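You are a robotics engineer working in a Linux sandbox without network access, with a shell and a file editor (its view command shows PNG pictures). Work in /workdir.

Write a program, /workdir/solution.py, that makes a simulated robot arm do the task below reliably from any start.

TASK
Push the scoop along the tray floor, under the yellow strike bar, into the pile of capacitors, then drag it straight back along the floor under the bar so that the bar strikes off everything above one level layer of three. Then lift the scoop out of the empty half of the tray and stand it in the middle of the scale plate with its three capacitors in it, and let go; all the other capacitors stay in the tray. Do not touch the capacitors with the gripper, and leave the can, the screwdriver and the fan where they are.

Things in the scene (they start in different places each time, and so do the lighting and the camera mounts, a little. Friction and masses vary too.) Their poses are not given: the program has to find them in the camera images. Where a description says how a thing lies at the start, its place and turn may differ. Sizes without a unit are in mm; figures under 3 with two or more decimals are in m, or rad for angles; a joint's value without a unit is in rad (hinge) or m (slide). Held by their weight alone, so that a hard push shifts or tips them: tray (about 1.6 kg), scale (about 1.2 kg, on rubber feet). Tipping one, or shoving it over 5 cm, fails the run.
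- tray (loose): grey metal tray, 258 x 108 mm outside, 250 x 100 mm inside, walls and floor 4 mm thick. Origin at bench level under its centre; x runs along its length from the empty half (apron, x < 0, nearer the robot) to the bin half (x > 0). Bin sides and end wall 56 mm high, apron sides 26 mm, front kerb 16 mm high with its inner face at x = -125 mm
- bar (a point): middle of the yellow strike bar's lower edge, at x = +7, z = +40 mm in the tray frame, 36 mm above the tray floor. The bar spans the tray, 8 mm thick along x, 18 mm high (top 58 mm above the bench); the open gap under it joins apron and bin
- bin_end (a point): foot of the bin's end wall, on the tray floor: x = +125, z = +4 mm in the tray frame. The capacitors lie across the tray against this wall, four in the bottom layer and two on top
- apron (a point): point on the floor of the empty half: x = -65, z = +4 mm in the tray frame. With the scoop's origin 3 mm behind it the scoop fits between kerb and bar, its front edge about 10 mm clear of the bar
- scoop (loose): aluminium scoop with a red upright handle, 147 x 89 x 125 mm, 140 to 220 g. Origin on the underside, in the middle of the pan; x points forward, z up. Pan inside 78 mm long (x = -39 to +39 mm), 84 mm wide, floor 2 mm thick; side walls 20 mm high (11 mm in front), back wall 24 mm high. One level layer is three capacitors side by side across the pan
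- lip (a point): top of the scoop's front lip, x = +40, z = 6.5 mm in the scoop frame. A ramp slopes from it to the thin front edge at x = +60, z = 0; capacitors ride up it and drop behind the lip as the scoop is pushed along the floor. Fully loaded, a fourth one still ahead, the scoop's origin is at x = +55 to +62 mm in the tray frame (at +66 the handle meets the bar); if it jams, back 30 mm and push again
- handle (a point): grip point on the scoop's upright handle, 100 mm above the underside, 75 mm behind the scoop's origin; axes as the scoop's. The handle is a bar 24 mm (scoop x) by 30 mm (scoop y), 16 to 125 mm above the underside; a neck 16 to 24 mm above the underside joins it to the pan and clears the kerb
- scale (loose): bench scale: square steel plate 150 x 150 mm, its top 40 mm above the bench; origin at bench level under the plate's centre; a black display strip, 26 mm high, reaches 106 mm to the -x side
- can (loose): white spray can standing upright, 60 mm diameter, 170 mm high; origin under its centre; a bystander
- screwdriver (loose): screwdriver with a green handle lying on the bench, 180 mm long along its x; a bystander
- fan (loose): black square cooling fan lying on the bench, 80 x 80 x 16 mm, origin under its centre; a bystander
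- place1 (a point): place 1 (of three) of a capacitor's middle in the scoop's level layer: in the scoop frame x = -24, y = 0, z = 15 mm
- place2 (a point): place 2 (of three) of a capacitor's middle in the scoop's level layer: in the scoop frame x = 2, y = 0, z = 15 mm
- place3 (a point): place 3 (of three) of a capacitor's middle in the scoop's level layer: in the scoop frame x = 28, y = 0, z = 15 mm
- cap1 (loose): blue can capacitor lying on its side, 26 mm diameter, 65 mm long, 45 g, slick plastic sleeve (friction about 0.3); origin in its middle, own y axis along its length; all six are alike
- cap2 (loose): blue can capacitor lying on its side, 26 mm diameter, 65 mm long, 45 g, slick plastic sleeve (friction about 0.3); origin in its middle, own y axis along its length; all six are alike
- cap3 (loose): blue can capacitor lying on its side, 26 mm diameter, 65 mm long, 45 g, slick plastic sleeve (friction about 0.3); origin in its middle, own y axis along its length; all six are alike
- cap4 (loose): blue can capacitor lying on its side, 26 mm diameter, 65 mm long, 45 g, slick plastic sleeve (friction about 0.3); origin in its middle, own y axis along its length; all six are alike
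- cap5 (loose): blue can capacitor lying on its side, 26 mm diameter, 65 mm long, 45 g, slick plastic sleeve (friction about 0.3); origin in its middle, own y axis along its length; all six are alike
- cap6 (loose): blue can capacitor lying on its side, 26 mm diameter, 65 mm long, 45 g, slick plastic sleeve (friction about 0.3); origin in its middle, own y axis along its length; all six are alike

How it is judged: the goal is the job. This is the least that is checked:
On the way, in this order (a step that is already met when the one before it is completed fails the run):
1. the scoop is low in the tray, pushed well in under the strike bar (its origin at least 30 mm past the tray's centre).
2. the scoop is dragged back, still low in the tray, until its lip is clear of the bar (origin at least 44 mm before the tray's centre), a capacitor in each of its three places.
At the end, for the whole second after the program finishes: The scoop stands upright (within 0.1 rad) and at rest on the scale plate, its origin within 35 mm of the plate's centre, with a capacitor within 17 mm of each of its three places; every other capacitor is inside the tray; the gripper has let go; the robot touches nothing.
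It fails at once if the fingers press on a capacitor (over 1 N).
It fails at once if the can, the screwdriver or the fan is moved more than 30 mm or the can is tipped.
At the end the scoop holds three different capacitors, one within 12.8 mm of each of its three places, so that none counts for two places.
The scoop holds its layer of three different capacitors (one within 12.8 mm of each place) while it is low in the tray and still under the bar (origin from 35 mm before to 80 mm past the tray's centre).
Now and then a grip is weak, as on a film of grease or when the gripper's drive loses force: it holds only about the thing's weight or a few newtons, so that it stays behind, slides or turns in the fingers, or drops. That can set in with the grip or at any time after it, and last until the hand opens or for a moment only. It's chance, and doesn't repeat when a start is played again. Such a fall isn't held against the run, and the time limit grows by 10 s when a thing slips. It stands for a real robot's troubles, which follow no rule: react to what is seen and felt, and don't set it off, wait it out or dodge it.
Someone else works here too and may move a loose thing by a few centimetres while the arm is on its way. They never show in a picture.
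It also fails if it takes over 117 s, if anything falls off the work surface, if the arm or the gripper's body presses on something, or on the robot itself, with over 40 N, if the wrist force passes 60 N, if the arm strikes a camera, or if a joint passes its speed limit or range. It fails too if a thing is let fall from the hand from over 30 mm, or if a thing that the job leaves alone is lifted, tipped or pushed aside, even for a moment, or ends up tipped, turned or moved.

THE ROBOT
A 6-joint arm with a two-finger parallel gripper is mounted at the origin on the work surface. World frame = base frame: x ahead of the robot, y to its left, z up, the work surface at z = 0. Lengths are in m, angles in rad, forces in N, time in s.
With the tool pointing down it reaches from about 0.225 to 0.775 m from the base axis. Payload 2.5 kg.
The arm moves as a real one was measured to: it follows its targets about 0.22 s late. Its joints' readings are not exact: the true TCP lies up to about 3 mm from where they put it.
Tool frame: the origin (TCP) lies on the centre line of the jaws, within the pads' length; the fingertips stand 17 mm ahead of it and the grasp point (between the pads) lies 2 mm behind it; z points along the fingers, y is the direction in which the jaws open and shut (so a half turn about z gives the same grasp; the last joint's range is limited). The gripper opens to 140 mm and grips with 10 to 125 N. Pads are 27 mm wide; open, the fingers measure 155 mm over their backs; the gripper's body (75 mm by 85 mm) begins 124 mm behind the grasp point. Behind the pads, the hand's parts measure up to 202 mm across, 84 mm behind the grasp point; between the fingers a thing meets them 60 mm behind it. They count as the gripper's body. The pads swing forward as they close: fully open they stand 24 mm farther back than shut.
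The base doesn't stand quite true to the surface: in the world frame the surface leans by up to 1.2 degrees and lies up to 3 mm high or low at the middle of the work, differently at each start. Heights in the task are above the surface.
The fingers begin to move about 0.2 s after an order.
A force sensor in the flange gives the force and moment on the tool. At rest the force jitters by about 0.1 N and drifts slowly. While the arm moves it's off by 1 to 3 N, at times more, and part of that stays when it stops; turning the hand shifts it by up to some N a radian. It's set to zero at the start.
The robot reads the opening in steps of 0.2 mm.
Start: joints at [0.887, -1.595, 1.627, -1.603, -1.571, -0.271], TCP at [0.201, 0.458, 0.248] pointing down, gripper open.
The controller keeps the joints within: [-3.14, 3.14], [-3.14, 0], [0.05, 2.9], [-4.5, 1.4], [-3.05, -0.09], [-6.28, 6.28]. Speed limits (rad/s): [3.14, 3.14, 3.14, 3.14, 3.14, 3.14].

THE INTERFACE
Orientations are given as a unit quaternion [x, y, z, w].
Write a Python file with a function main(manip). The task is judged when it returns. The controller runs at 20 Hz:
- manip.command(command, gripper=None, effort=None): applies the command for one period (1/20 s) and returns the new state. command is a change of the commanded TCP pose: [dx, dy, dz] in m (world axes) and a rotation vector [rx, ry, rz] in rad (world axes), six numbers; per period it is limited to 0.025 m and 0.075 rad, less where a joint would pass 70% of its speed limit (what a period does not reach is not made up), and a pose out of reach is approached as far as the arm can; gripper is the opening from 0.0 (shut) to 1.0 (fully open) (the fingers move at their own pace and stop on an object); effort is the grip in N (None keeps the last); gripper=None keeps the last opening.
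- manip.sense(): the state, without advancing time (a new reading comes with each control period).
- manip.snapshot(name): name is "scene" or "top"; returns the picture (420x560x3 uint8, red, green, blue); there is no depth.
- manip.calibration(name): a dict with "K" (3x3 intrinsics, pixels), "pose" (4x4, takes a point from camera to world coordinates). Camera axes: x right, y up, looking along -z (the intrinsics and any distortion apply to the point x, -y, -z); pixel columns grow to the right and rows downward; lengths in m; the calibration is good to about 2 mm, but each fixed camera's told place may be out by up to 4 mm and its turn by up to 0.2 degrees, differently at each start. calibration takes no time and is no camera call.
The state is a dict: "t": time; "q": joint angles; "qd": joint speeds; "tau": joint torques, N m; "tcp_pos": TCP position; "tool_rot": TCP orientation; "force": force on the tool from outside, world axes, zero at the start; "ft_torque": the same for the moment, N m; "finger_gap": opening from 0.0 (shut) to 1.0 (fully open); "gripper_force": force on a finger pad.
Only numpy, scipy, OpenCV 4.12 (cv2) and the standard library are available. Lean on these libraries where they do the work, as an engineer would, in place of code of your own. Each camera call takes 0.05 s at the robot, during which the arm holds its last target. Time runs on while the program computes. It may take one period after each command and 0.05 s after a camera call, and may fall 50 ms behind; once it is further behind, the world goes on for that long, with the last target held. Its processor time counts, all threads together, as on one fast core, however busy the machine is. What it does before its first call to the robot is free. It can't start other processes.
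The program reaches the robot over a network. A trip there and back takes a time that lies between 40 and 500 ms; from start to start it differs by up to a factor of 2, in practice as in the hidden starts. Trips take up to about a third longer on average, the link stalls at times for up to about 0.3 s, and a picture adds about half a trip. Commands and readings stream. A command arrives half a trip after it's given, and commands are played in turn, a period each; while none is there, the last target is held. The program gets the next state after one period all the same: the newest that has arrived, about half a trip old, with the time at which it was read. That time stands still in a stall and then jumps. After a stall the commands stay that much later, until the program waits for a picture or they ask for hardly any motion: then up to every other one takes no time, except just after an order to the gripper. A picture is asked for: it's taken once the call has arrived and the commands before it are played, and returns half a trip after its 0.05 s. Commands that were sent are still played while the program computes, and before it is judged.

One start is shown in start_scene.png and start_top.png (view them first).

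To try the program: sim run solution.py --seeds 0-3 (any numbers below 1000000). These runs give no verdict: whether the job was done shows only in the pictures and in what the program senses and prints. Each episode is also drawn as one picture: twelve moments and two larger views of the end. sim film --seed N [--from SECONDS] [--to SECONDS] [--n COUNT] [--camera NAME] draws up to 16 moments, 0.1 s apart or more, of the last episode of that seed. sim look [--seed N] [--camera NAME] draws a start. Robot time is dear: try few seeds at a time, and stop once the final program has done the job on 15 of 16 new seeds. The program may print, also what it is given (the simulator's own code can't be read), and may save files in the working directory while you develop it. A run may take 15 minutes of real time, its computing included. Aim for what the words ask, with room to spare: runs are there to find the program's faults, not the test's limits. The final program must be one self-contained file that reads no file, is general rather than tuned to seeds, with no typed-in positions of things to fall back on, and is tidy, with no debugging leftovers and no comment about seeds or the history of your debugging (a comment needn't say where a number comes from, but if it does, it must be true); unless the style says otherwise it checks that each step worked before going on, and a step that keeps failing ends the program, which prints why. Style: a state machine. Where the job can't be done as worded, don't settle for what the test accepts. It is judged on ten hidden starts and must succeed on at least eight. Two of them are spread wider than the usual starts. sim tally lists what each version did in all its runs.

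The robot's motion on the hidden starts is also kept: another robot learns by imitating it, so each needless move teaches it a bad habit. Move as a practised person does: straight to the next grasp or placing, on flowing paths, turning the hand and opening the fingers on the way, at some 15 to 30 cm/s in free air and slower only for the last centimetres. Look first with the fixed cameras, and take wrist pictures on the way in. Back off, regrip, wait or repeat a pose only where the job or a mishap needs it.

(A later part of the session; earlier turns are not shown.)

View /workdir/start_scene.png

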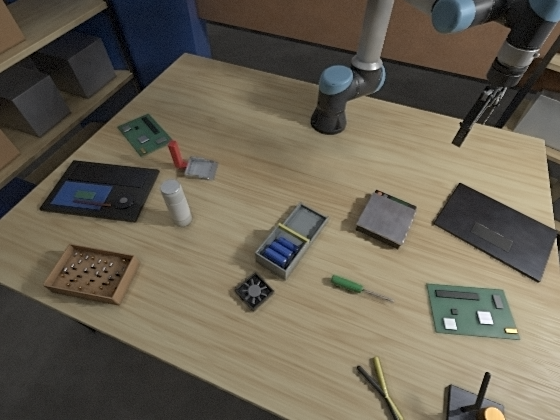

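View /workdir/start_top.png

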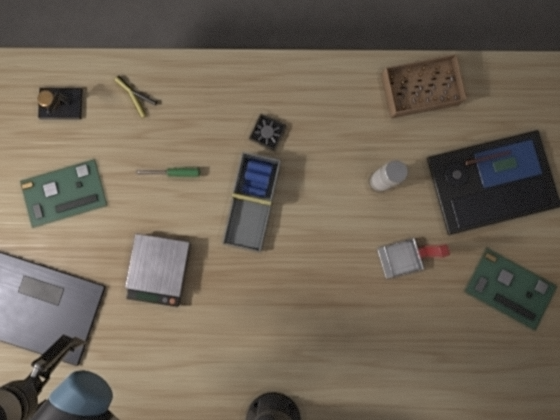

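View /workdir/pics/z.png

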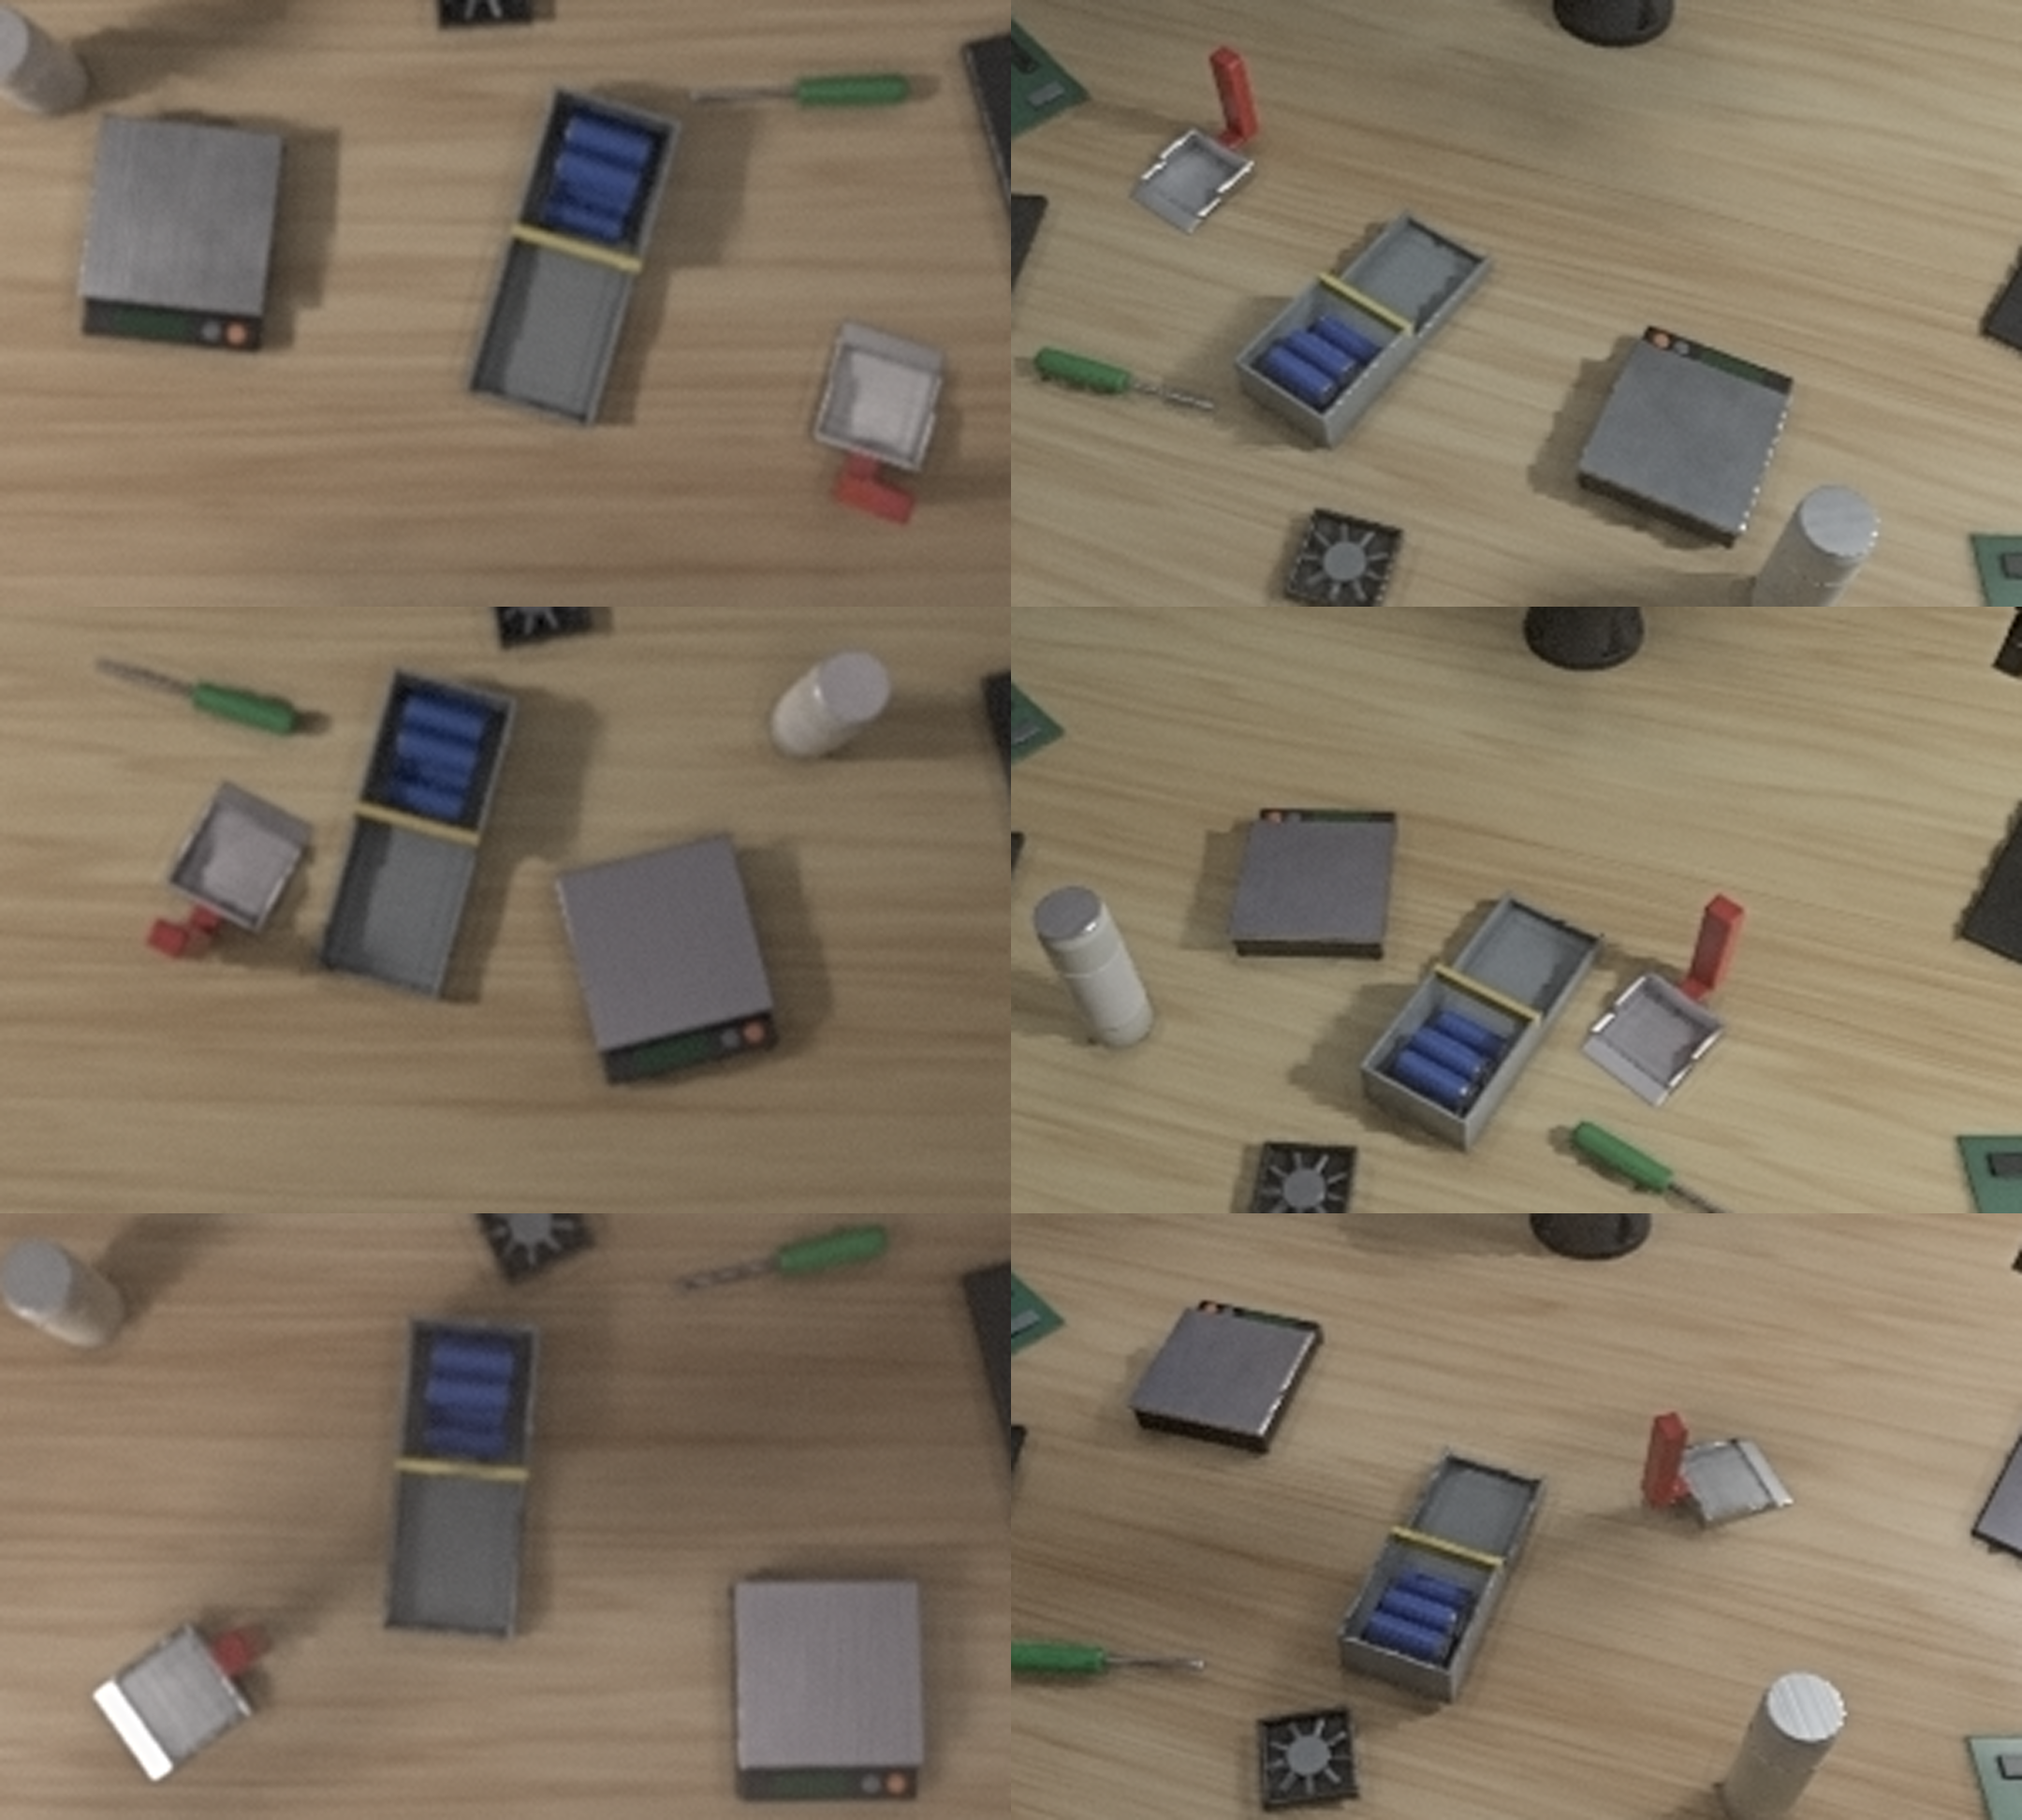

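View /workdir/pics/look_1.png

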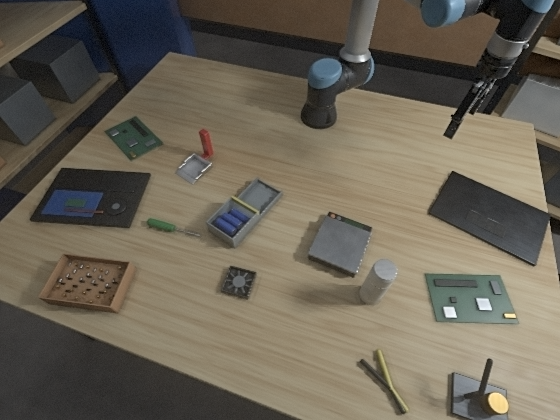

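```bash
cd /workdir; cat > t1.py <<'E'
import pickle,cv2,numpy as np,time
def proj(c,P):
    T=c['pose'];p=(P-T[:3,3])@T[:3,:3]*[1,-1,-1];u=p@c['K'].T;return u[...,:2]/u[...,2:]
X,Y=np.meshgrid(np.arange(.15,.93,.003),np.arange(-.65,.65,.003),indexing='ij')
P=np.dstack([X,Y,0*X])
rows=[]
for s in (0,1,6,13):
    d=pickle.load(open(f'data/s{s}.pkl','rb'));row=[]
    for n in('top','scene'):
        im=d['img'][n][0].astype(np.float32)
        r=cv2.remap(im,proj(d['cal'][n],P).astype(np.float32),None,cv2.INTER_LINEAR)
        b=cv2.GaussianBlur(r,(0,0),.7)
        w=(b[...,0]-b[...,2])/(b.sum(2)+20)
        print(s,n,np.median(w),np.median(r.reshape(-1,3),0), np.std(im-d['img'][n][1],axis=(0,1))/1.41)
        g=np.log(r.sum(2)+10);h=cv2.GaussianBlur(g,(0,0),1)-cv2.GaussianBlur(g,(0,0),4)
        row+=[np.clip(w*700+60,0,255),np.clip(128+h*2500,0,255)]
    rows.append(np.hstack(row))
cv2.imwrite('pics/z.png',np.vstack(rows).astype(np.uint8))
E
python3 t1.py
```

View /workdir/pics/z.png

```text
0 top 0.105874576 [132.5664  115.4375   95.81006] [1.6364886 1.6404675 1.6403419]
0 scene 0.0874345 [135.78418  123.73047  103.671875] [1.9425968 1.943566  1.9402875]
1 top 0.104029745 [131.09375 116.47168  92.71582] [1.7398992 1.7446419 1.7430643]
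1 scene 0.09341166 [135.9375  124.90625  99.05322] [1.8822802 1.88655   1.8825133]
6 top 0.10479407 [129.90625 112.71289  93.92578] [1.6817273 1.686444  1.686919 ]
6 scene 0.097170234 [140.4292   125.25     103.734375] [1.9903687 1.9942796 1.9943753]
13 top 0.10187159 [128.61963 109.9375   92.86133] [1.6707351 1.6743503 1.673948 ]
13 scene 0.09060565 [146.30469 129.84619 108.91797] [1.920025  1.9227133 1.9200251]
```

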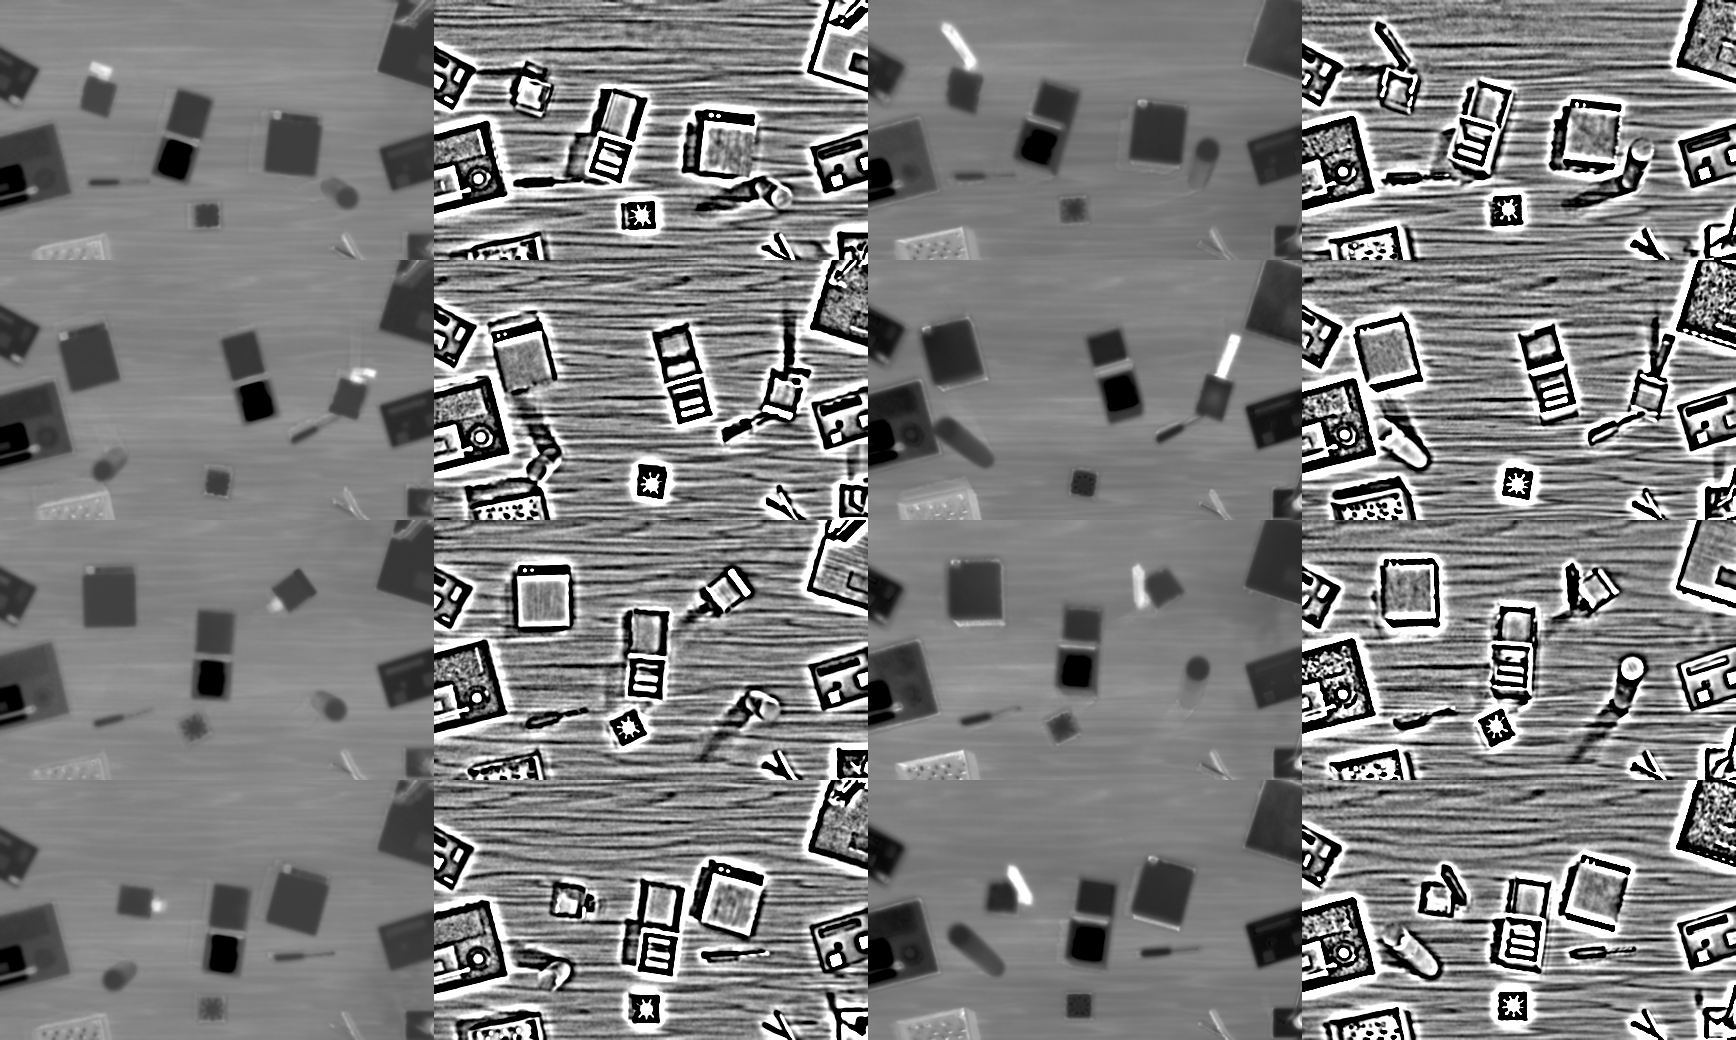

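```bash
cd /workdir; cat > vis.py <<'E'
import itertools

import cv2
import numpy as np
from scipy.optimize import least_squares
from scipy.spatial.transform import Rotation

cv2.setNumThreads(1)

# ---------------------------------------------------------------- geometry
MM = 1e-3
UP = np.array([0.0, 0.0, 1.0])


def frame(pos=(0, 0, 0), rotvec=(0, 0, 0)):
    T = np.eye(4)
    T[:3, :3] = cv2.Rodrigues(np.array(rotvec, float))[0]
    T[:3, 3] = pos
    return T


def flat(x, y, yaw=0.0, z=0.0):
    return frame((x, y, z), (0, 0, yaw))


def apply(T, points):
    return np.asarray(points) @ T[:3, :3].T + T[:3, 3]


def yaw_of(T):
    return np.arctan2(T[1, 0], T[0, 0])


def wrap(angle):
    return (angle + np.pi) % (2 * np.pi) - np.pi


def lattice(xs, ys, zs):
    """All combinations of the given coordinates (mm), as points in m."""
    return np.array(list(itertools.product(xs, ys, zs)), float) * MM


def ring(radius, z, count):
    a = np.linspace(0, 2 * np.pi, count, endpoint=False)
    return np.c_[radius * np.cos(a), radius * np.sin(a), np.full(count, z)] * MM


# ---------------------------------------------------------------- models
class Model:
    """A thing as the cameras see it.

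    parts: (colour, corners) of convex pieces, whose outlines are fitted to the pictures.
    marks: (colour, points) groups that show that colour from above; they score a guessed pose.
    anchor: (colour, point) a point of the thing to start the search from.
    """

    def __init__(self, parts, marks, anchor, turns=48):
        self.parts, self.marks, self.anchor, self.turns = parts, marks, anchor, turns


TRAY = Model(
    parts=[("grey", lattice((3, 129), (-54, 54), (0, 56))),
           ("grey", lattice((-129, 3), (-54, 54), (0, 16))),
           ("grey", lattice((-129, 3), (-54, -50), (0, 26))),
           ("grey", lattice((-129, 3), (50, 54), (0, 26))),
           ("yellow", lattice((3, 11), (-54, 54), (40, 58)))],
    marks=[("grey", lattice((-118, -80, -40, 30, 70, 118), (-44, 44), (26,))),
           ("wood", lattice((-110, -60, 60, 110), (-70, 70), (26,))),
           ("yellow", lattice((7,), (-40, -20, 0, 20, 40), (56,))),
           ("blue", lattice((75, 95), (-15, 15), (35,)))],
    anchor=("yellow", (7 * MM, 0, 56 * MM)))
SCOOP = Model(
    parts=[("grey", lattice((-41.5, 15), (-44.5, 44.5), (0, 20))),
           ("grey", lattice((15, 40), (-44.5, 44.5), (0, 11))),
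           ("grey", np.r_[lattice((40,), (-44.5, 44.5), (0, 6.5)), lattice((60,), (-44.5, 44.5), (0,))]),
           ("red", lattice((-87, -63), (-15, 15), (16, 125))),
           ("red", lattice((-63, -41.5), (-12, 12), (16, 24)))],
    marks=[("grey", lattice((-25, 0, 25, 50), (-35, 0, 35), (8,))),
           ("wood", np.r_[lattice((-20, 15, 50), (-58, 58), (8,)), lattice((74,), (-30, 0, 30), (0,))]),
           ("red", lattice((-75,), (0,), (40, 60, 80, 100, 120)))],
    anchor=("red", (-75 * MM, 0, 115 * MM)), turns=60)
SCALE = Model(
    parts=[("grey", lattice((-75, 75), (-75, 75), (34, 40))),
           ("grey", lattice((-106, 72), (-72, 72), (2, 26)))],
    marks=[("grey", lattice((-90, -30, 20, 65), (-65, 0, 65), (35,))),
           ("wood", np.r_[lattice((-80, -10, 60), (-92, 92), (25,)), lattice((-122, 92), (-55, 0, 55), (25,))]),
           ("dark", lattice((-92,), (0, 20, 40, 60), (26,)))],
    anchor=("broad", (-15 * MM, 0, 35 * MM)), turns=36)
CAN = Model(
    parts=[("grey", np.r_[ring(30, 0, 16), ring(30, 170, 16)])],
    marks=[("pale", ring(20, 170, 8)), ("pale", lattice((0,), (0,), (40, 80, 120))),
           ("wood", ring(46, 170, 12))],
    anchor=("pale", (0, 0, 170 * MM)), turns=1)


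# ---------------------------------------------------------------- cameras
class Camera:
    def __init__(self, K, pose):
        self.K, self.pose = np.asarray(K, float), np.asarray(pose, float)

    def project(self, points):
        p = ((points - self.pose[:3, 3]) @ self.pose[:3, :3] * (1, -1, -1)) @ self.K.T
        return p[..., :2] / p[..., 2:]

    def at_height(self, pixels, z):
        """Where the rays through the pixels pass the height z."""
        rays = (np.c_[pixels, np.ones(len(pixels))] @ np.linalg.inv(self.K).T * (1, -1, -1)) @ self.pose[:3, :3].T
        return self.pose[:3, 3] + rays * ((z - self.pose[2, 3]) / rays[:, 2:])


def sample(image, pixels):
    """Bilinear look-up of a two-dimensional array of pixel positions."""
    return cv2.remap(image, pixels.astype(np.float32), None, cv2.INTER_LINEAR)


def ramp(values, low, high):
    return np.clip((values - low) / (high - low), 0, 1)


class View:
    """One picture, split into colour maps. Colours are judged against the bench's own."""

    def __init__(self, camera, picture):
        self.camera = camera
        rgb = picture.astype(np.float32)
        self.light = rgb @ np.float32([0.299, 0.587, 0.114])
        r, g, b = cv2.split(cv2.GaussianBlur(rgb, (0, 0), 0.7))
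        total = r + g + b + 20
        warm, rosy = (r - b) / total, (r - g) / total
        bench = camera.project(WORK_AREA)
        warm0, rosy0, total0 = (np.median(sample(m, bench)) for m in (warm, rosy, total))
        warm -= warm0
        rosy -= rosy0
        bright = total / total0
        red = ramp(rosy, 0.05, 0.13)
        grey = ramp(-warm, 0.03, 0.07)
        lemon = warm - 2 * rosy
        self.colour = {
            "grey": grey, "red": red, "wood": (1 - grey) * (1 - red),
            "blue": ramp(-warm, 0.17, 0.25),
            "yellow": ramp(lemon, 0.02, 0.07) * ramp(warm, -0.05, -0.02),
            "dark": grey * ramp(-bright, -0.55, -0.35),
            "pale": ramp(-warm, 0.015, 0.05) * ramp(bright, 0.6, 0.9)}
        # Maps that fall across the outline of a part of that colour, by about 1 for a clean edge.
        self.outline = {"grey": np.clip(-warm, -0.03, 0.13) / 0.1,
                        "red": np.maximum(r - g - rosy0 * total, 0) / (0.15 * total0),
                        "yellow": np.maximum(lemon, -0.03) / 0.1}


# The part of the bench within the arm's reach, as a grid of points.
GRID = 3 * MM
WORK_AREA = np.dstack(np.meshgrid(np.arange(0.15, 0.90, GRID), np.arange(-0.60, 0.60, GRID), [0.0], indexing="ij"))


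def survey(views):
    """Match the wood grain between the two views, and from it find the bench plane and the cameras' errors.

    Returns the bench frame in the world, and the corrected cameras in the bench frame.
    """
    grains = []
    for view in views:
        pixels = view.camera.project(WORK_AREA)
        shade = np.log(sample(view.light, pixels) + 5)
        grain = cv2.GaussianBlur(shade, (0, 0), 0.8) - cv2.GaussianBlur(shade, (0, 0), 3)
        bare = cv2.erode(np.uint8(sample(view.colour["wood"], pixels) > 0.7), np.ones((9, 9), np.uint8))
        grains.append((np.clip(grain, -0.03, 0.03) * bare, bare))
    (first, bare), (second, _) = grains
    half, reach = 16, 9
    edge = half + reach
    here, there = [], []
    for i in range(edge, first.shape[0] - edge, 20):
        for j in range(edge, first.shape[1] - edge, 24):
            patch = np.s_[i - half:i + half + 1, j - half:j + half + 1]
            if bare[patch].mean() < 0.7:
                continue
            match = cv2.matchTemplate(second[i - edge:i + edge + 1, j - edge:j + edge + 1], first[patch],
                                      cv2.TM_CCOEFF_NORMED)
            _, best, _, (v, u) = cv2.minMaxLoc(match)
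            if best > 0.6 and 0 < min(u, v) and max(u, v) < 2 * reach:
                shift = [k - reach + summit(*line) for k, line in ((u, match[u - 1:u + 2, v]), (v, match[u, v - 1:v + 2]))]
                here.append(WORK_AREA[i, j])
                there.append(WORK_AREA[i, j] + np.r_[shift, 0] * GRID)
    pixels = [view.camera.project(np.reshape(p, (-1, 3))) for view, p in zip(views, (here, there))]
    # Unknowns, in units of their expected size: bench height and lean, then each camera's shift and turn.
    spread = np.r_[3 * MM, 0.012, 0.012, np.tile([2 * MM] * 3 + [0.0015] * 3, 2)]
    middle = WORK_AREA.mean((0, 1))

    def unpack(x):
        x = x * spread
        bench = frame(middle + x[0] * UP, (x[1], x[2], 0)) @ frame(-middle)
        return bench, [Camera(view.camera.K, np.linalg.inv(bench) @ view.camera.pose @ frame(e[:3], e[3:]))
                       for view, e in zip(views, x[3:].reshape(2, 6))]

    def misfit(x):
        a, b = (camera.at_height(p, 0.0) for camera, p in zip(unpack(x)[1], pixels))
        return np.r_[((a - b)[:, :2] / (0.6 * MM, 2 * MM)).ravel(), x]

    r=least_squares(misfit, np.zeros(15), loss="soft_l1", ftol=1e-3)
    print(len(here), np.round(r.x*spread*1e3,1), np.median(abs(r.fun[:-15].reshape(-1,2)),0))
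    return unpack(r.x)


def summit(before, at, after):
    """Offset of the top of the parabola through three samples."""
    return 0.5 * (before - after) / np.minimum(before - 2 * at + after, -1e-6)


def score(model, views, rotations, positions):
    """How well each pose (rotations[i], positions[i]) agrees with the model's colour marks, 0 to 1."""
    total = 0.0
    for colour, points in model.marks:
        placed = points @ rotations.transpose(0, 2, 1) + positions[:, None]
        total = total + np.mean([sample(v.colour[colour], v.camera.project(placed)).mean(1) for v in views], 0)
    return total / len(model.marks)


def search(model, views, near=None):
    """Best coarse pose on the bench, anywhere or near an earlier pose; views[0] is the one from above."""
    colour, anchor = model.anchor
    spots = WORK_AREA[::2, ::2] + anchor[2] * UP
    if colour == "broad":
        grey = np.uint8(sample(views[0].colour["grey"], views[0].camera.project(spots)) > 0.3)
        depth = cv2.distanceTransform(grey, cv2.DIST_L2, 3) * 2 * GRID
        fit = ramp(depth, 0.05, 0.07) * (depth < 0.1) * (depth > cv2.dilate(depth, np.ones((9, 9))) - 0.007)
    else:
        fit = np.min([sample(v.colour[colour], v.camera.project(spots)) for v in views], 0)
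    spots = spots[fit > 0.4]
    if near is not None:
        spots = spots[np.linalg.norm(spots - apply(near, anchor), axis=1) < 0.1]
    if not len(spots):
        return None, 0.0
    best = (None, 0.0)
    for yaw in np.linspace(-np.pi, np.pi, model.turns, endpoint=False):
        turn = flat(0, 0, yaw)[:3, :3]
        positions = spots - turn @ anchor
        scores = score(model, views, turn[None], positions)
        if scores.max() > best[1]:
            best = flat(*positions[scores.argmax(), :2], yaw), scores.max()
    return best


def outline_points(model, pose, camera, below):
    """Points on the model's outline as the camera sees it: (colour, points, outward image normals) per part."""
    shapes = []
    for colour, corners in model.parts:
        pixels = camera.project(apply(pose, corners))
        order = cv2.convexHull(pixels.astype(np.float32), returnPoints=False)[:, 0]
        sides = np.roll(pixels[order], -1, 0) - pixels[order]
        lengths = np.linalg.norm(sides, axis=1)
        shapes.append((colour, corners[order], pixels[order], sides[:, ::-1] * (1, -1) / lengths[:, None], lengths))
    for colour, corners, pixels, normals, lengths in shapes:
        counts = (lengths / 2).astype(int)
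        side = np.repeat(np.arange(len(counts)), counts)
        along = np.concatenate([(np.arange(n) + 0.5) / n for n in counts])[:, None]
        points = corners[side] * (1 - along) + np.roll(corners, -1, 0)[side] * along
        outside = camera.project(apply(pose, points)) + normals[side]
        keep = points[:, 2] < below
        for other, _, hull, hull_normals, _ in shapes:
            if hull is not pixels and (colour == "grey" or other == colour):
                distance = np.einsum("pkc,kc->pk", outside[:, None] - hull, hull_normals).max(1)
                keep &= distance > (0.3 if other == colour else 2.5)
        if keep.any():
            yield colour, points[keep], normals[side][keep]


ON_BENCH = np.array([0.02, 0.02, 0, 0, 0, 0.2])


def refine(model, views, pose, freedom=ON_BENCH, below=np.inf):
    """Fit the model's outline to colour edges. freedom: how far each of the six pose parameters may be off.

    Returns the pose and the share of the outline that lies on an edge.
    """
    free = np.flatnonzero(freedom)
    start, x = pose, np.zeros(len(free))

    def moved(x):
        change = np.zeros(6)
        change[free] = x * freedom[free]
        return start @ frame(change[:3], change[3:])

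    for reach in (5, 3, 2):
        pose, steps = moved(x), np.arange(-reach - 1, reach + 1.1, 0.5)
        matches, count = [], 0
        for view in views:
            for colour, points, normals in outline_points(model, pose, view.camera, below):
                pixels = view.camera.project(apply(pose, points))
                profile = sample(view.outline[colour], pixels[:, None] + steps[:, None] * normals[:, None])
                fall = profile[:, :-4] - profile[:, 4:]
                k = np.clip(fall.argmax(1), 1, fall.shape[1] - 2)
                before, at, after = (fall[np.arange(len(k)), k + d] for d in (-1, 0, 1))
                good = (at > 0.2) & (at >= np.maximum(before, after))
                edge = (pixels * normals).sum(1) + steps[k + 2] + 0.5 * summit(before, at, after)
                matches.append((view.camera, points[good], normals[good], edge[good]))
                count += len(points)
        joined = [(v.camera, *(np.concatenate([m[i] for m in matches if m[0] is v.camera]) for i in (1, 2, 3)))
                  for v in views]

        def misfit(x):
            T = moved(x)
            return np.concatenate([(c.project(apply(T, p)) * n).sum(1) - e for c, p, n, e in joined] + [x])

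        fit = least_squares(misfit, x, loss="soft_l1", f_scale=0.5, ftol=1e-3)
        x = fit.x
    return moved(x), np.sum(np.abs(fit.fun[:-len(x)]) < 1) / count
E
cat > t2.py <<'E'
import pickle,time,sys
from vis import *
def draw(im,model,T,cam,S=4):
    for c,p,n in outline_points(model,T,cam,9):
        for u in cam.project(apply(T,p)): cv2.circle(im,tuple(int(a) for a in (u+.5)*S),1,(0,255,0),-1)
if __name__=='__main__':
  out=[]
  for s in range(16):
    d=pickle.load(open(f'data/s{s}.pkl','rb'))
    t=time.time()
    N=('top','scene')
    views=[View(Camera(**d['cal'][n]),d['img'][n][0]) for n in N];t1=time.time()
    B,cams=survey(views);t2=time.time()
    for v,c in zip(views,cams): v.camera=c
    ims=[cv2.resize(d['img'][n][0][...,::-1],None,fx=4,fy=4,interpolation=cv2.INTER_CUBIC) for n in N]
    for name,m in(('tray',TRAY),('scoop',SCOOP),('scale',SCALE),('can',CAN)):
        t3=time.time();T0,sc=search(m,views);t4=time.time();T,q=refine(m,views,T0);t5=time.time()
        f=lambda T:np.round([T[0,3]*1e3,T[1,3]*1e3,np.degrees(yaw_of(T))],1)
        print(s,name,f(T),'%.2f %.2f'%(sc,q),*[np.round(f(refine(m,[v],T)[0])-f(T),1) for v in views],'t %.3f %.3f'%(t4-t3,t5-t4))
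        for im,c in zip(ims,cams): draw(im,m,T,c)
    print('t',t1-t,t2-t1)
    out.append(np.hstack([ims[0][500:1300,500:1800],ims[1][460:1260,500:1800]]))
  cv2.imwrite('pics/z.png',np.vstack([out[0],out[6],out[12]]))
E
OMP_NUM_THREADS=1 python3 t2.py
```

View /workdir/pics/z.png

```text
87 [ 3.1 12.6 -6.5 -0.3  0.2  0.8 -1.8  0.7  0.3 -0.2 -0.9 -2.5 -5.3  0.7
 -1.1] [0.4120598  1.30576166]
0 tray [550.3 -98.2 -16.4] 0.84 0.68 [ 1.7  0.5 -0.2] [-3.5 -1.2  0.2] t 0.014 0.011
0 scoop [ 429.2 -351.7  -18.4] 1.00 0.74 [0.7 0.2 0.2] [-2.4 -0.8  0. ] t 0.013 0.009
0 scale [ 629.7 -534.8  103.5] 0.78 0.27 [-2.2  0.7  2.1] [ 4.5 -2.4  1.2] t 0.011 0.007
0 can [703.3 336.7 157.2] 0.88 0.50 [ -0.8  -0.5 -14.6] [  5.   -3.2 -12.3] t 0.003 0.006
t 0.025056123733520508 0.05361604690551758
92 [-0.5  3.3 14.6  1.4  1.4 -0.5  0.8 -1.6 -0.8  2.1  1.1 -0.   0.3 -0.4
  0.9] [0.2225127  0.90770792]
1 tray [499.   91.3  14.2] 0.91 0.38 [ 0.9 -5.2 -1.8] [ 1.9  0.8 -0.1] t 0.012 0.011
1 scoop [559.9 389.9 -17. ] 1.00 0.60 [0.3 0.8 0.5] [-0.6 -0.2 -0.5] t 0.011 0.009
1 scale [ 460.2 -377.7   17.3] 0.85 0.34 [-1.2 -2.1 -2.3] [-16.7  -2.1   4.2] t 0.011 0.007
1 can [ 742.4 -297.7 -160.1] 0.89 0.72 [ -0.9   1.9 -17.2] [ -0.8  -2.5 338.9] t 0.002 0.008
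t 0.019707441329956055 0.04515528678894043
94 [ 1.3 15.7 -9.5 -0.4 -0.2 -1.7 -1.5  1.4 -0.  -0.4  0.5  0.6 -0.3  2.1
 -0.6] [0.39656379 1.38987478]
2 tray [490.5   7.8 -18. ] 0.61 0.24 [ 4.6 -6.7  4.2] [ 8.  -8.3  4.4] t 0.009 0.010
2 scoop [ 493.2 -322.4  -83.8] 0.97 0.47 [-0.2  0.3  0. ] [-5.  -2.1 -4. ] t 0.010 0.008
2 scale [ 626.4 -537.5  104.8] 0.82 0.27 [4.5 1.7 0.5] [11.7  2.   0.1] t 0.011 0.007
2 can [ 692.   297.1 -172.7] 0.86 0.51 [ -1.1  -1.3 341.1] [ 8.  -2.5 17.9] t 0.002 0.007
t 0.016973257064819336 0.05135226249694824
93 [  0.6  -0.1 -21.1  -0.3   0.5  -1.3   0.2   1.9   1.4  -0.2   1.1   0.3
   1.1   0.2  -2.7] [0.46965456 1.54275278]
3 tray [ 714.1 -264.6  -25.4] 0.33 0.06 [-5.8 46.1 23.4] [ 2.7 -2.7  2.4] t 0.008 0.010
3 scoop [ 477.3  202.5 -135. ] 0.96 0.52 [0.3 0.1 0.5] [-5.2  1.6 -4.4] t 0.010 0.008
3 scale [ 623.6 -537.8  104.7] 0.83 0.25 [5.1 2.1 0.8] [12.9  0.2 -0.2] t 0.011 0.007
3 can [ 675.   288.6 -164.1] 0.90 0.49 [-0.7 -0.5 20.2] [ 7.  -1.9 -4. ] t 0.002 0.007
t 0.017433643341064453 0.04679083824157715
90 [ 3.7 -8.  12.5 -0.3  0.4  0.9  0.4  1.1  4.  -0.2 -1.  -3.6 -0.3 -0.5
 -4.7] [0.42052403 1.44643225]
Traceback (most recent call last):
  File "/workdir/t2.py", line 17, in <module>
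    t3=time.time();T0,sc=search(m,views);t4=time.time();T,q=refine(m,views,T0);t5=time.time()
                                                            ~~~~~~^^^^^^^^^^^^
  File "/workdir/vis.py", line 283, in refine
    pose, steps = moved(x), np.arange(-reach - 1, reach + 1.1, 0.5)
                  ~~~~~^^^
  File "/workdir/vis.py", line 280, in moved
    return start @ frame(change[:3], change[3:])
           ~~~~~~^~~~~~~~~~~~~~~~~~~~~~~~~~~~~~~
ValueError: matmul: Input operand 0 does not have enough dimensions (has 0, gufunc core with signature (n?,k),(k,m?)->(n?,m?) requires 1)
```

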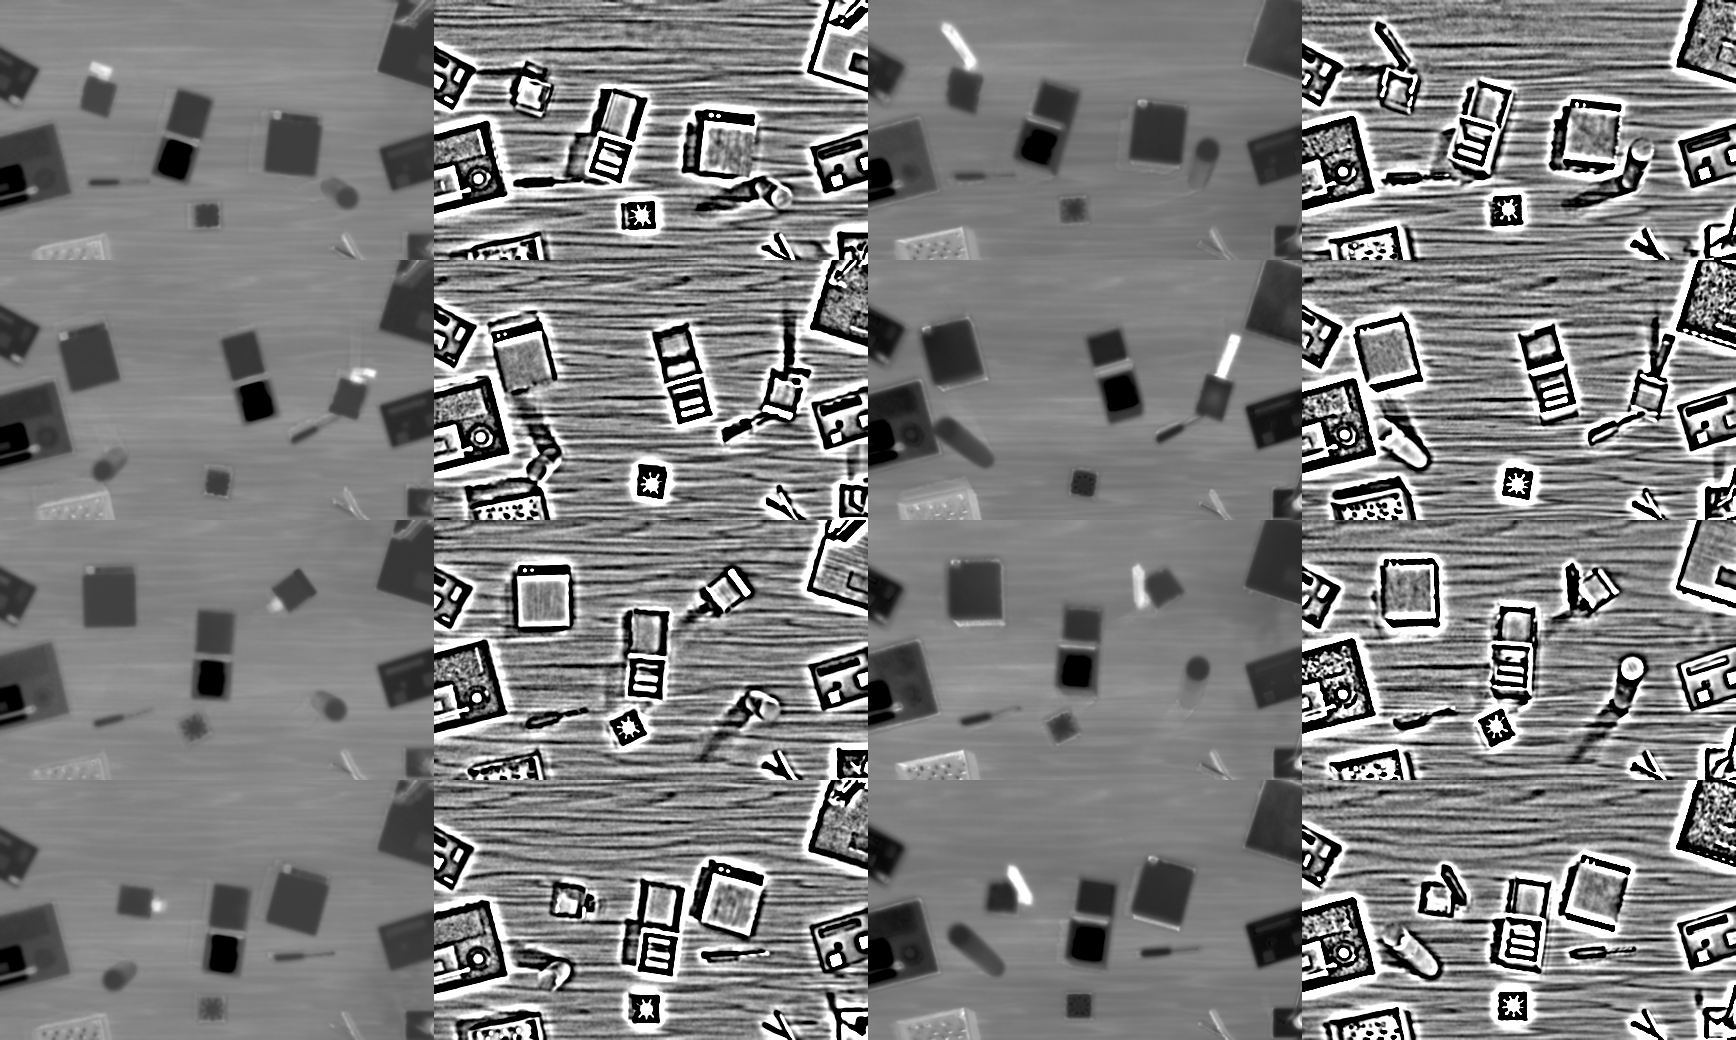

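```bash
cd /workdir; sed -i 's/^    print(len(here).*/    global DBG; DBG=(np.array(here),r.fun[:-15].reshape(-1,2)*(0.6,2),np.array(there))\n&/' vis.py; cat > t3.py <<'E'
import pickle,vis
from vis import *
np.set_printoptions(linewidth=200,suppress=True)
A=[];rows=[]
for s in range(16):
    d=pickle.load(open(f'data/s{s}.pkl','rb'))
    N=('top','scene')
    views=[View(Camera(**d['cal'][n]),d['img'][n][0]) for n in N]
    survey(views);A.append(np.c_[vis.DBG[0][:,:2],vis.DBG[1]])
    if s in(3,4,6):
      for v,n in zip(views,N):
        rows.append(np.hstack([v.colour[c][130:300,150:400] for c in('grey','red','yellow','blue','dark','pale')])*255)
A=np.vstack(A)
xs=np.unique(A[:,0]);ys=np.unique(A[:,1])
for k in(2,3):
  print(np.array([[np.round(np.median(A[(A[:,0]==x)&(A[:,1]==y),k]),1) for y in ys] for x in xs]))
cv2.imwrite('pics/z.png',np.vstack(rows))
E
python3 t3.py 2>/dev/null
```

View /workdir/pics/z.png

```text
87 [ 3.1 12.6 -6.5 -0.3  0.2  0.8 -1.8  0.7  0.3 -0.2 -0.9 -2.5 -5.3  0.7 -1.1] [0.4120598  1.30576166]
92 [-0.5  3.3 14.6  1.4  1.4 -0.5  0.8 -1.6 -0.8  2.1  1.1 -0.   0.3 -0.4  0.9] [0.2225127  0.90770792]
94 [ 1.3 15.7 -9.5 -0.4 -0.2 -1.7 -1.5  1.4 -0.  -0.4  0.5  0.6 -0.3  2.1 -0.6] [0.39656379 1.38987478]
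93 [  0.6  -0.1 -21.1  -0.3   0.5  -1.3   0.2   1.9   1.4  -0.2   1.1   0.3   1.1   0.2  -2.7] [0.46965456 1.54275278]
90 [ 3.7 -8.  12.5 -0.3  0.4  0.9  0.4  1.1  4.  -0.2 -1.  -3.6 -0.3 -0.5 -4.7] [0.42052403 1.44643225]
91 [-0.1 19.1 -1.  -1.   1.7  0.8 -0.2 -1.   2.8 -0.5  0.8 -2.2 -1.4 -1.7 -0.3] [0.32443831 1.16522337]
93 [ 0.4  0.7  9.8 -0.5  1.5  0.8  0.3  0.9  0.6 -0.1  0.4 -2.3 -0.2  0.3 -0.8] [0.38266847 1.20807077]
88 [ 0.7 15.4 -9.7 -0.3  1.3  0.5 -0.8  0.5 -1.9  0.   0.4 -1.9 -1.3  3.2  0.5] [0.55370495 1.4015938 ]
96 [-0.6 -6.5  1.7 -1.9  1.8  0.2  0.2 -0.3  1.9 -1.1  1.8 -1.2 -0.3 -1.3 -0.2] [0.31151584 1.3573938 ]
96 [ 5.3 -3.2  8.4 -0.  -1.1 -0.7 -0.1  1.5  0.2 -0.4 -1.1  0.2  0.2  0.8 -0.6] [0.33689199 1.10901193]
98 [ 1.5  4.4 10.1 -1.1  0.4  0.4  1.   1.5  2.3 -0.9 -0.  -1.4  0.6  0.1 -1.5] [0.38667175 1.2262458 ]
99 [ 0.3 -0.5 -8.6  0.4  1.9  0.   0.8 -0.1 -2.8  1.   0.9 -1.   0.4  0.7  1.2] [0.392588   1.50885744]
89 [  0.6  -7.7 -16.4  -1.2  -0.2  -0.7   1.   -1.3   0.2  -1.2   0.4   0.2   0.7  -1.7   1.6] [0.34611409 1.19838294]
92 [ 2.4  6.7  7.9 -0.2 -1.3 -1.7 -0.3 -0.4 -0.7 -0.5 -0.4  1.1 -0.1  0.3  1. ] [0.36897736 0.85139252]
91 [  0.6  -8.3 -12.7   0.7   0.5  -0.3   0.6   1.    0.5   0.8   0.2  -0.2   0.9  -0.   -1.5] [0.37034727 1.00047156]
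95 [-0.4 18.4 -6.2  0.1  0.7 -1.2  0.1 -0.6 -1.6  0.3  1.5  0.5  0.3  0.3  1.1] [0.38109434 1.13512488]
[[-0.  -0.2 -0.   0.1  0.1  0.1  0.1 -0.  -0.1  0.  -0.2 -0.1 -0.   0.2 -0. ]
 [-0.1 -0.1 -0.   0.1  0.2  0.2  0.2  0.2  0.   0.1  0.1 -0.   0.   0.1  nan]
 [ nan -0.2 -0.3 -0.4 -0.2  0.1 -0.1  0.   0.2 -0.1 -0.1  0.1  0.  -0.1  nan]
 [-0.2 -0.   0.3  0.3  0.  -0.2 -0.4  0.   0.1 -0.4 -0.6 -0.1  0.  -0.   0.3]
 [ 0.8  0.2  0.3  0.  -0.1 -0.1 -0.4 -0.1  0.  -0.3 -0.   0.   0.2  0.  -0.1]
 [ nan  0.5 -0.1 -0.1 -0.1 -0.2 -0.9 -0.3  0.3 -0.  -0.   0.1  0.2  0.   0.1]
 [ nan  nan -0.1 -0.  -0.1 -0.2 -0.5 -0.  -0.2 -0.1 -0.1 -0.2  0.2 -0.1  nan]
 [ nan  nan -0.1 -0.  -0.1 -0.1 -0.5 -0.   0.1 -0.1 -0.1 -0.6 -0.1  0.1  nan]
 [ nan  nan -0.1  0.3  0.1 -0.1  0.   0.3  0.  -0.1  0.1  0.3 -0.   0.   0.1]
 [ nan  0.4 -0.2  0.2  0.1 -0.2 -0.   0.   0.1 -0.   0.1  0.2  0.1 -0.  -0.1]]
[[ 0.2  3.3 -0.5 -1.9  0.1  1.2 -0.6 -0.9  1.7  0.4  0.2  1.1  1.   1.2 -2.1]
 [-1.7 -0.  -0.9  3.   3.1  0.9  0.3 -1.1  1.   1.8 -1.4  1.  -0.8 -0.4  nan]
 [ nan  0.1 -0.8 -2.  -1.   2.9 -1.   0.7 -2.5  0.3  0.7 -3.7 -0.4 -0.9  nan]
 [ 0.9 -0.1 -1.4 -0.8 -0.1  1.1 -1.2 -2.3 -0.8  0.1  1.6 -4.   0.1 -1.2 -3.9]
 [ 0.9 -2.5 -0.5  0.8  1.1 -1.7 -1.6 -0.3  1.   0.3  1.3 -2.3 -0.7  1.1  1.7]
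 [ nan  2.1 -1.3 -2.4  1.2 -0.5 -1.4 -1.4  1.4  0.9  0.4  0.4  1.3 -1.1  7.5]
 [ nan  nan -2.6 -1.7  0.4 -1.5 -1.5  3.5  2.6 -1.7 -0.8 -0.1 -4.3 -0.5  nan]
 [ nan  nan -0.5  0.9 -0.  -1.8 -1.5 -0.2  0.1 -0.3  0.5 -1.6 -9.2  0.7  nan]
 [ nan  nan -0.3  0.6  2.   0.2 -0.4 -0.9 -1.6 -0.7 -0.9  0.1  1.4 -0.3  1. ]
 [ nan  2.9 -0.5  2.9  3.2  1.1 -0.1 -1.6  0.8  0.6 -1.2 -0.5  0.4 -1.7  1. ]]
```

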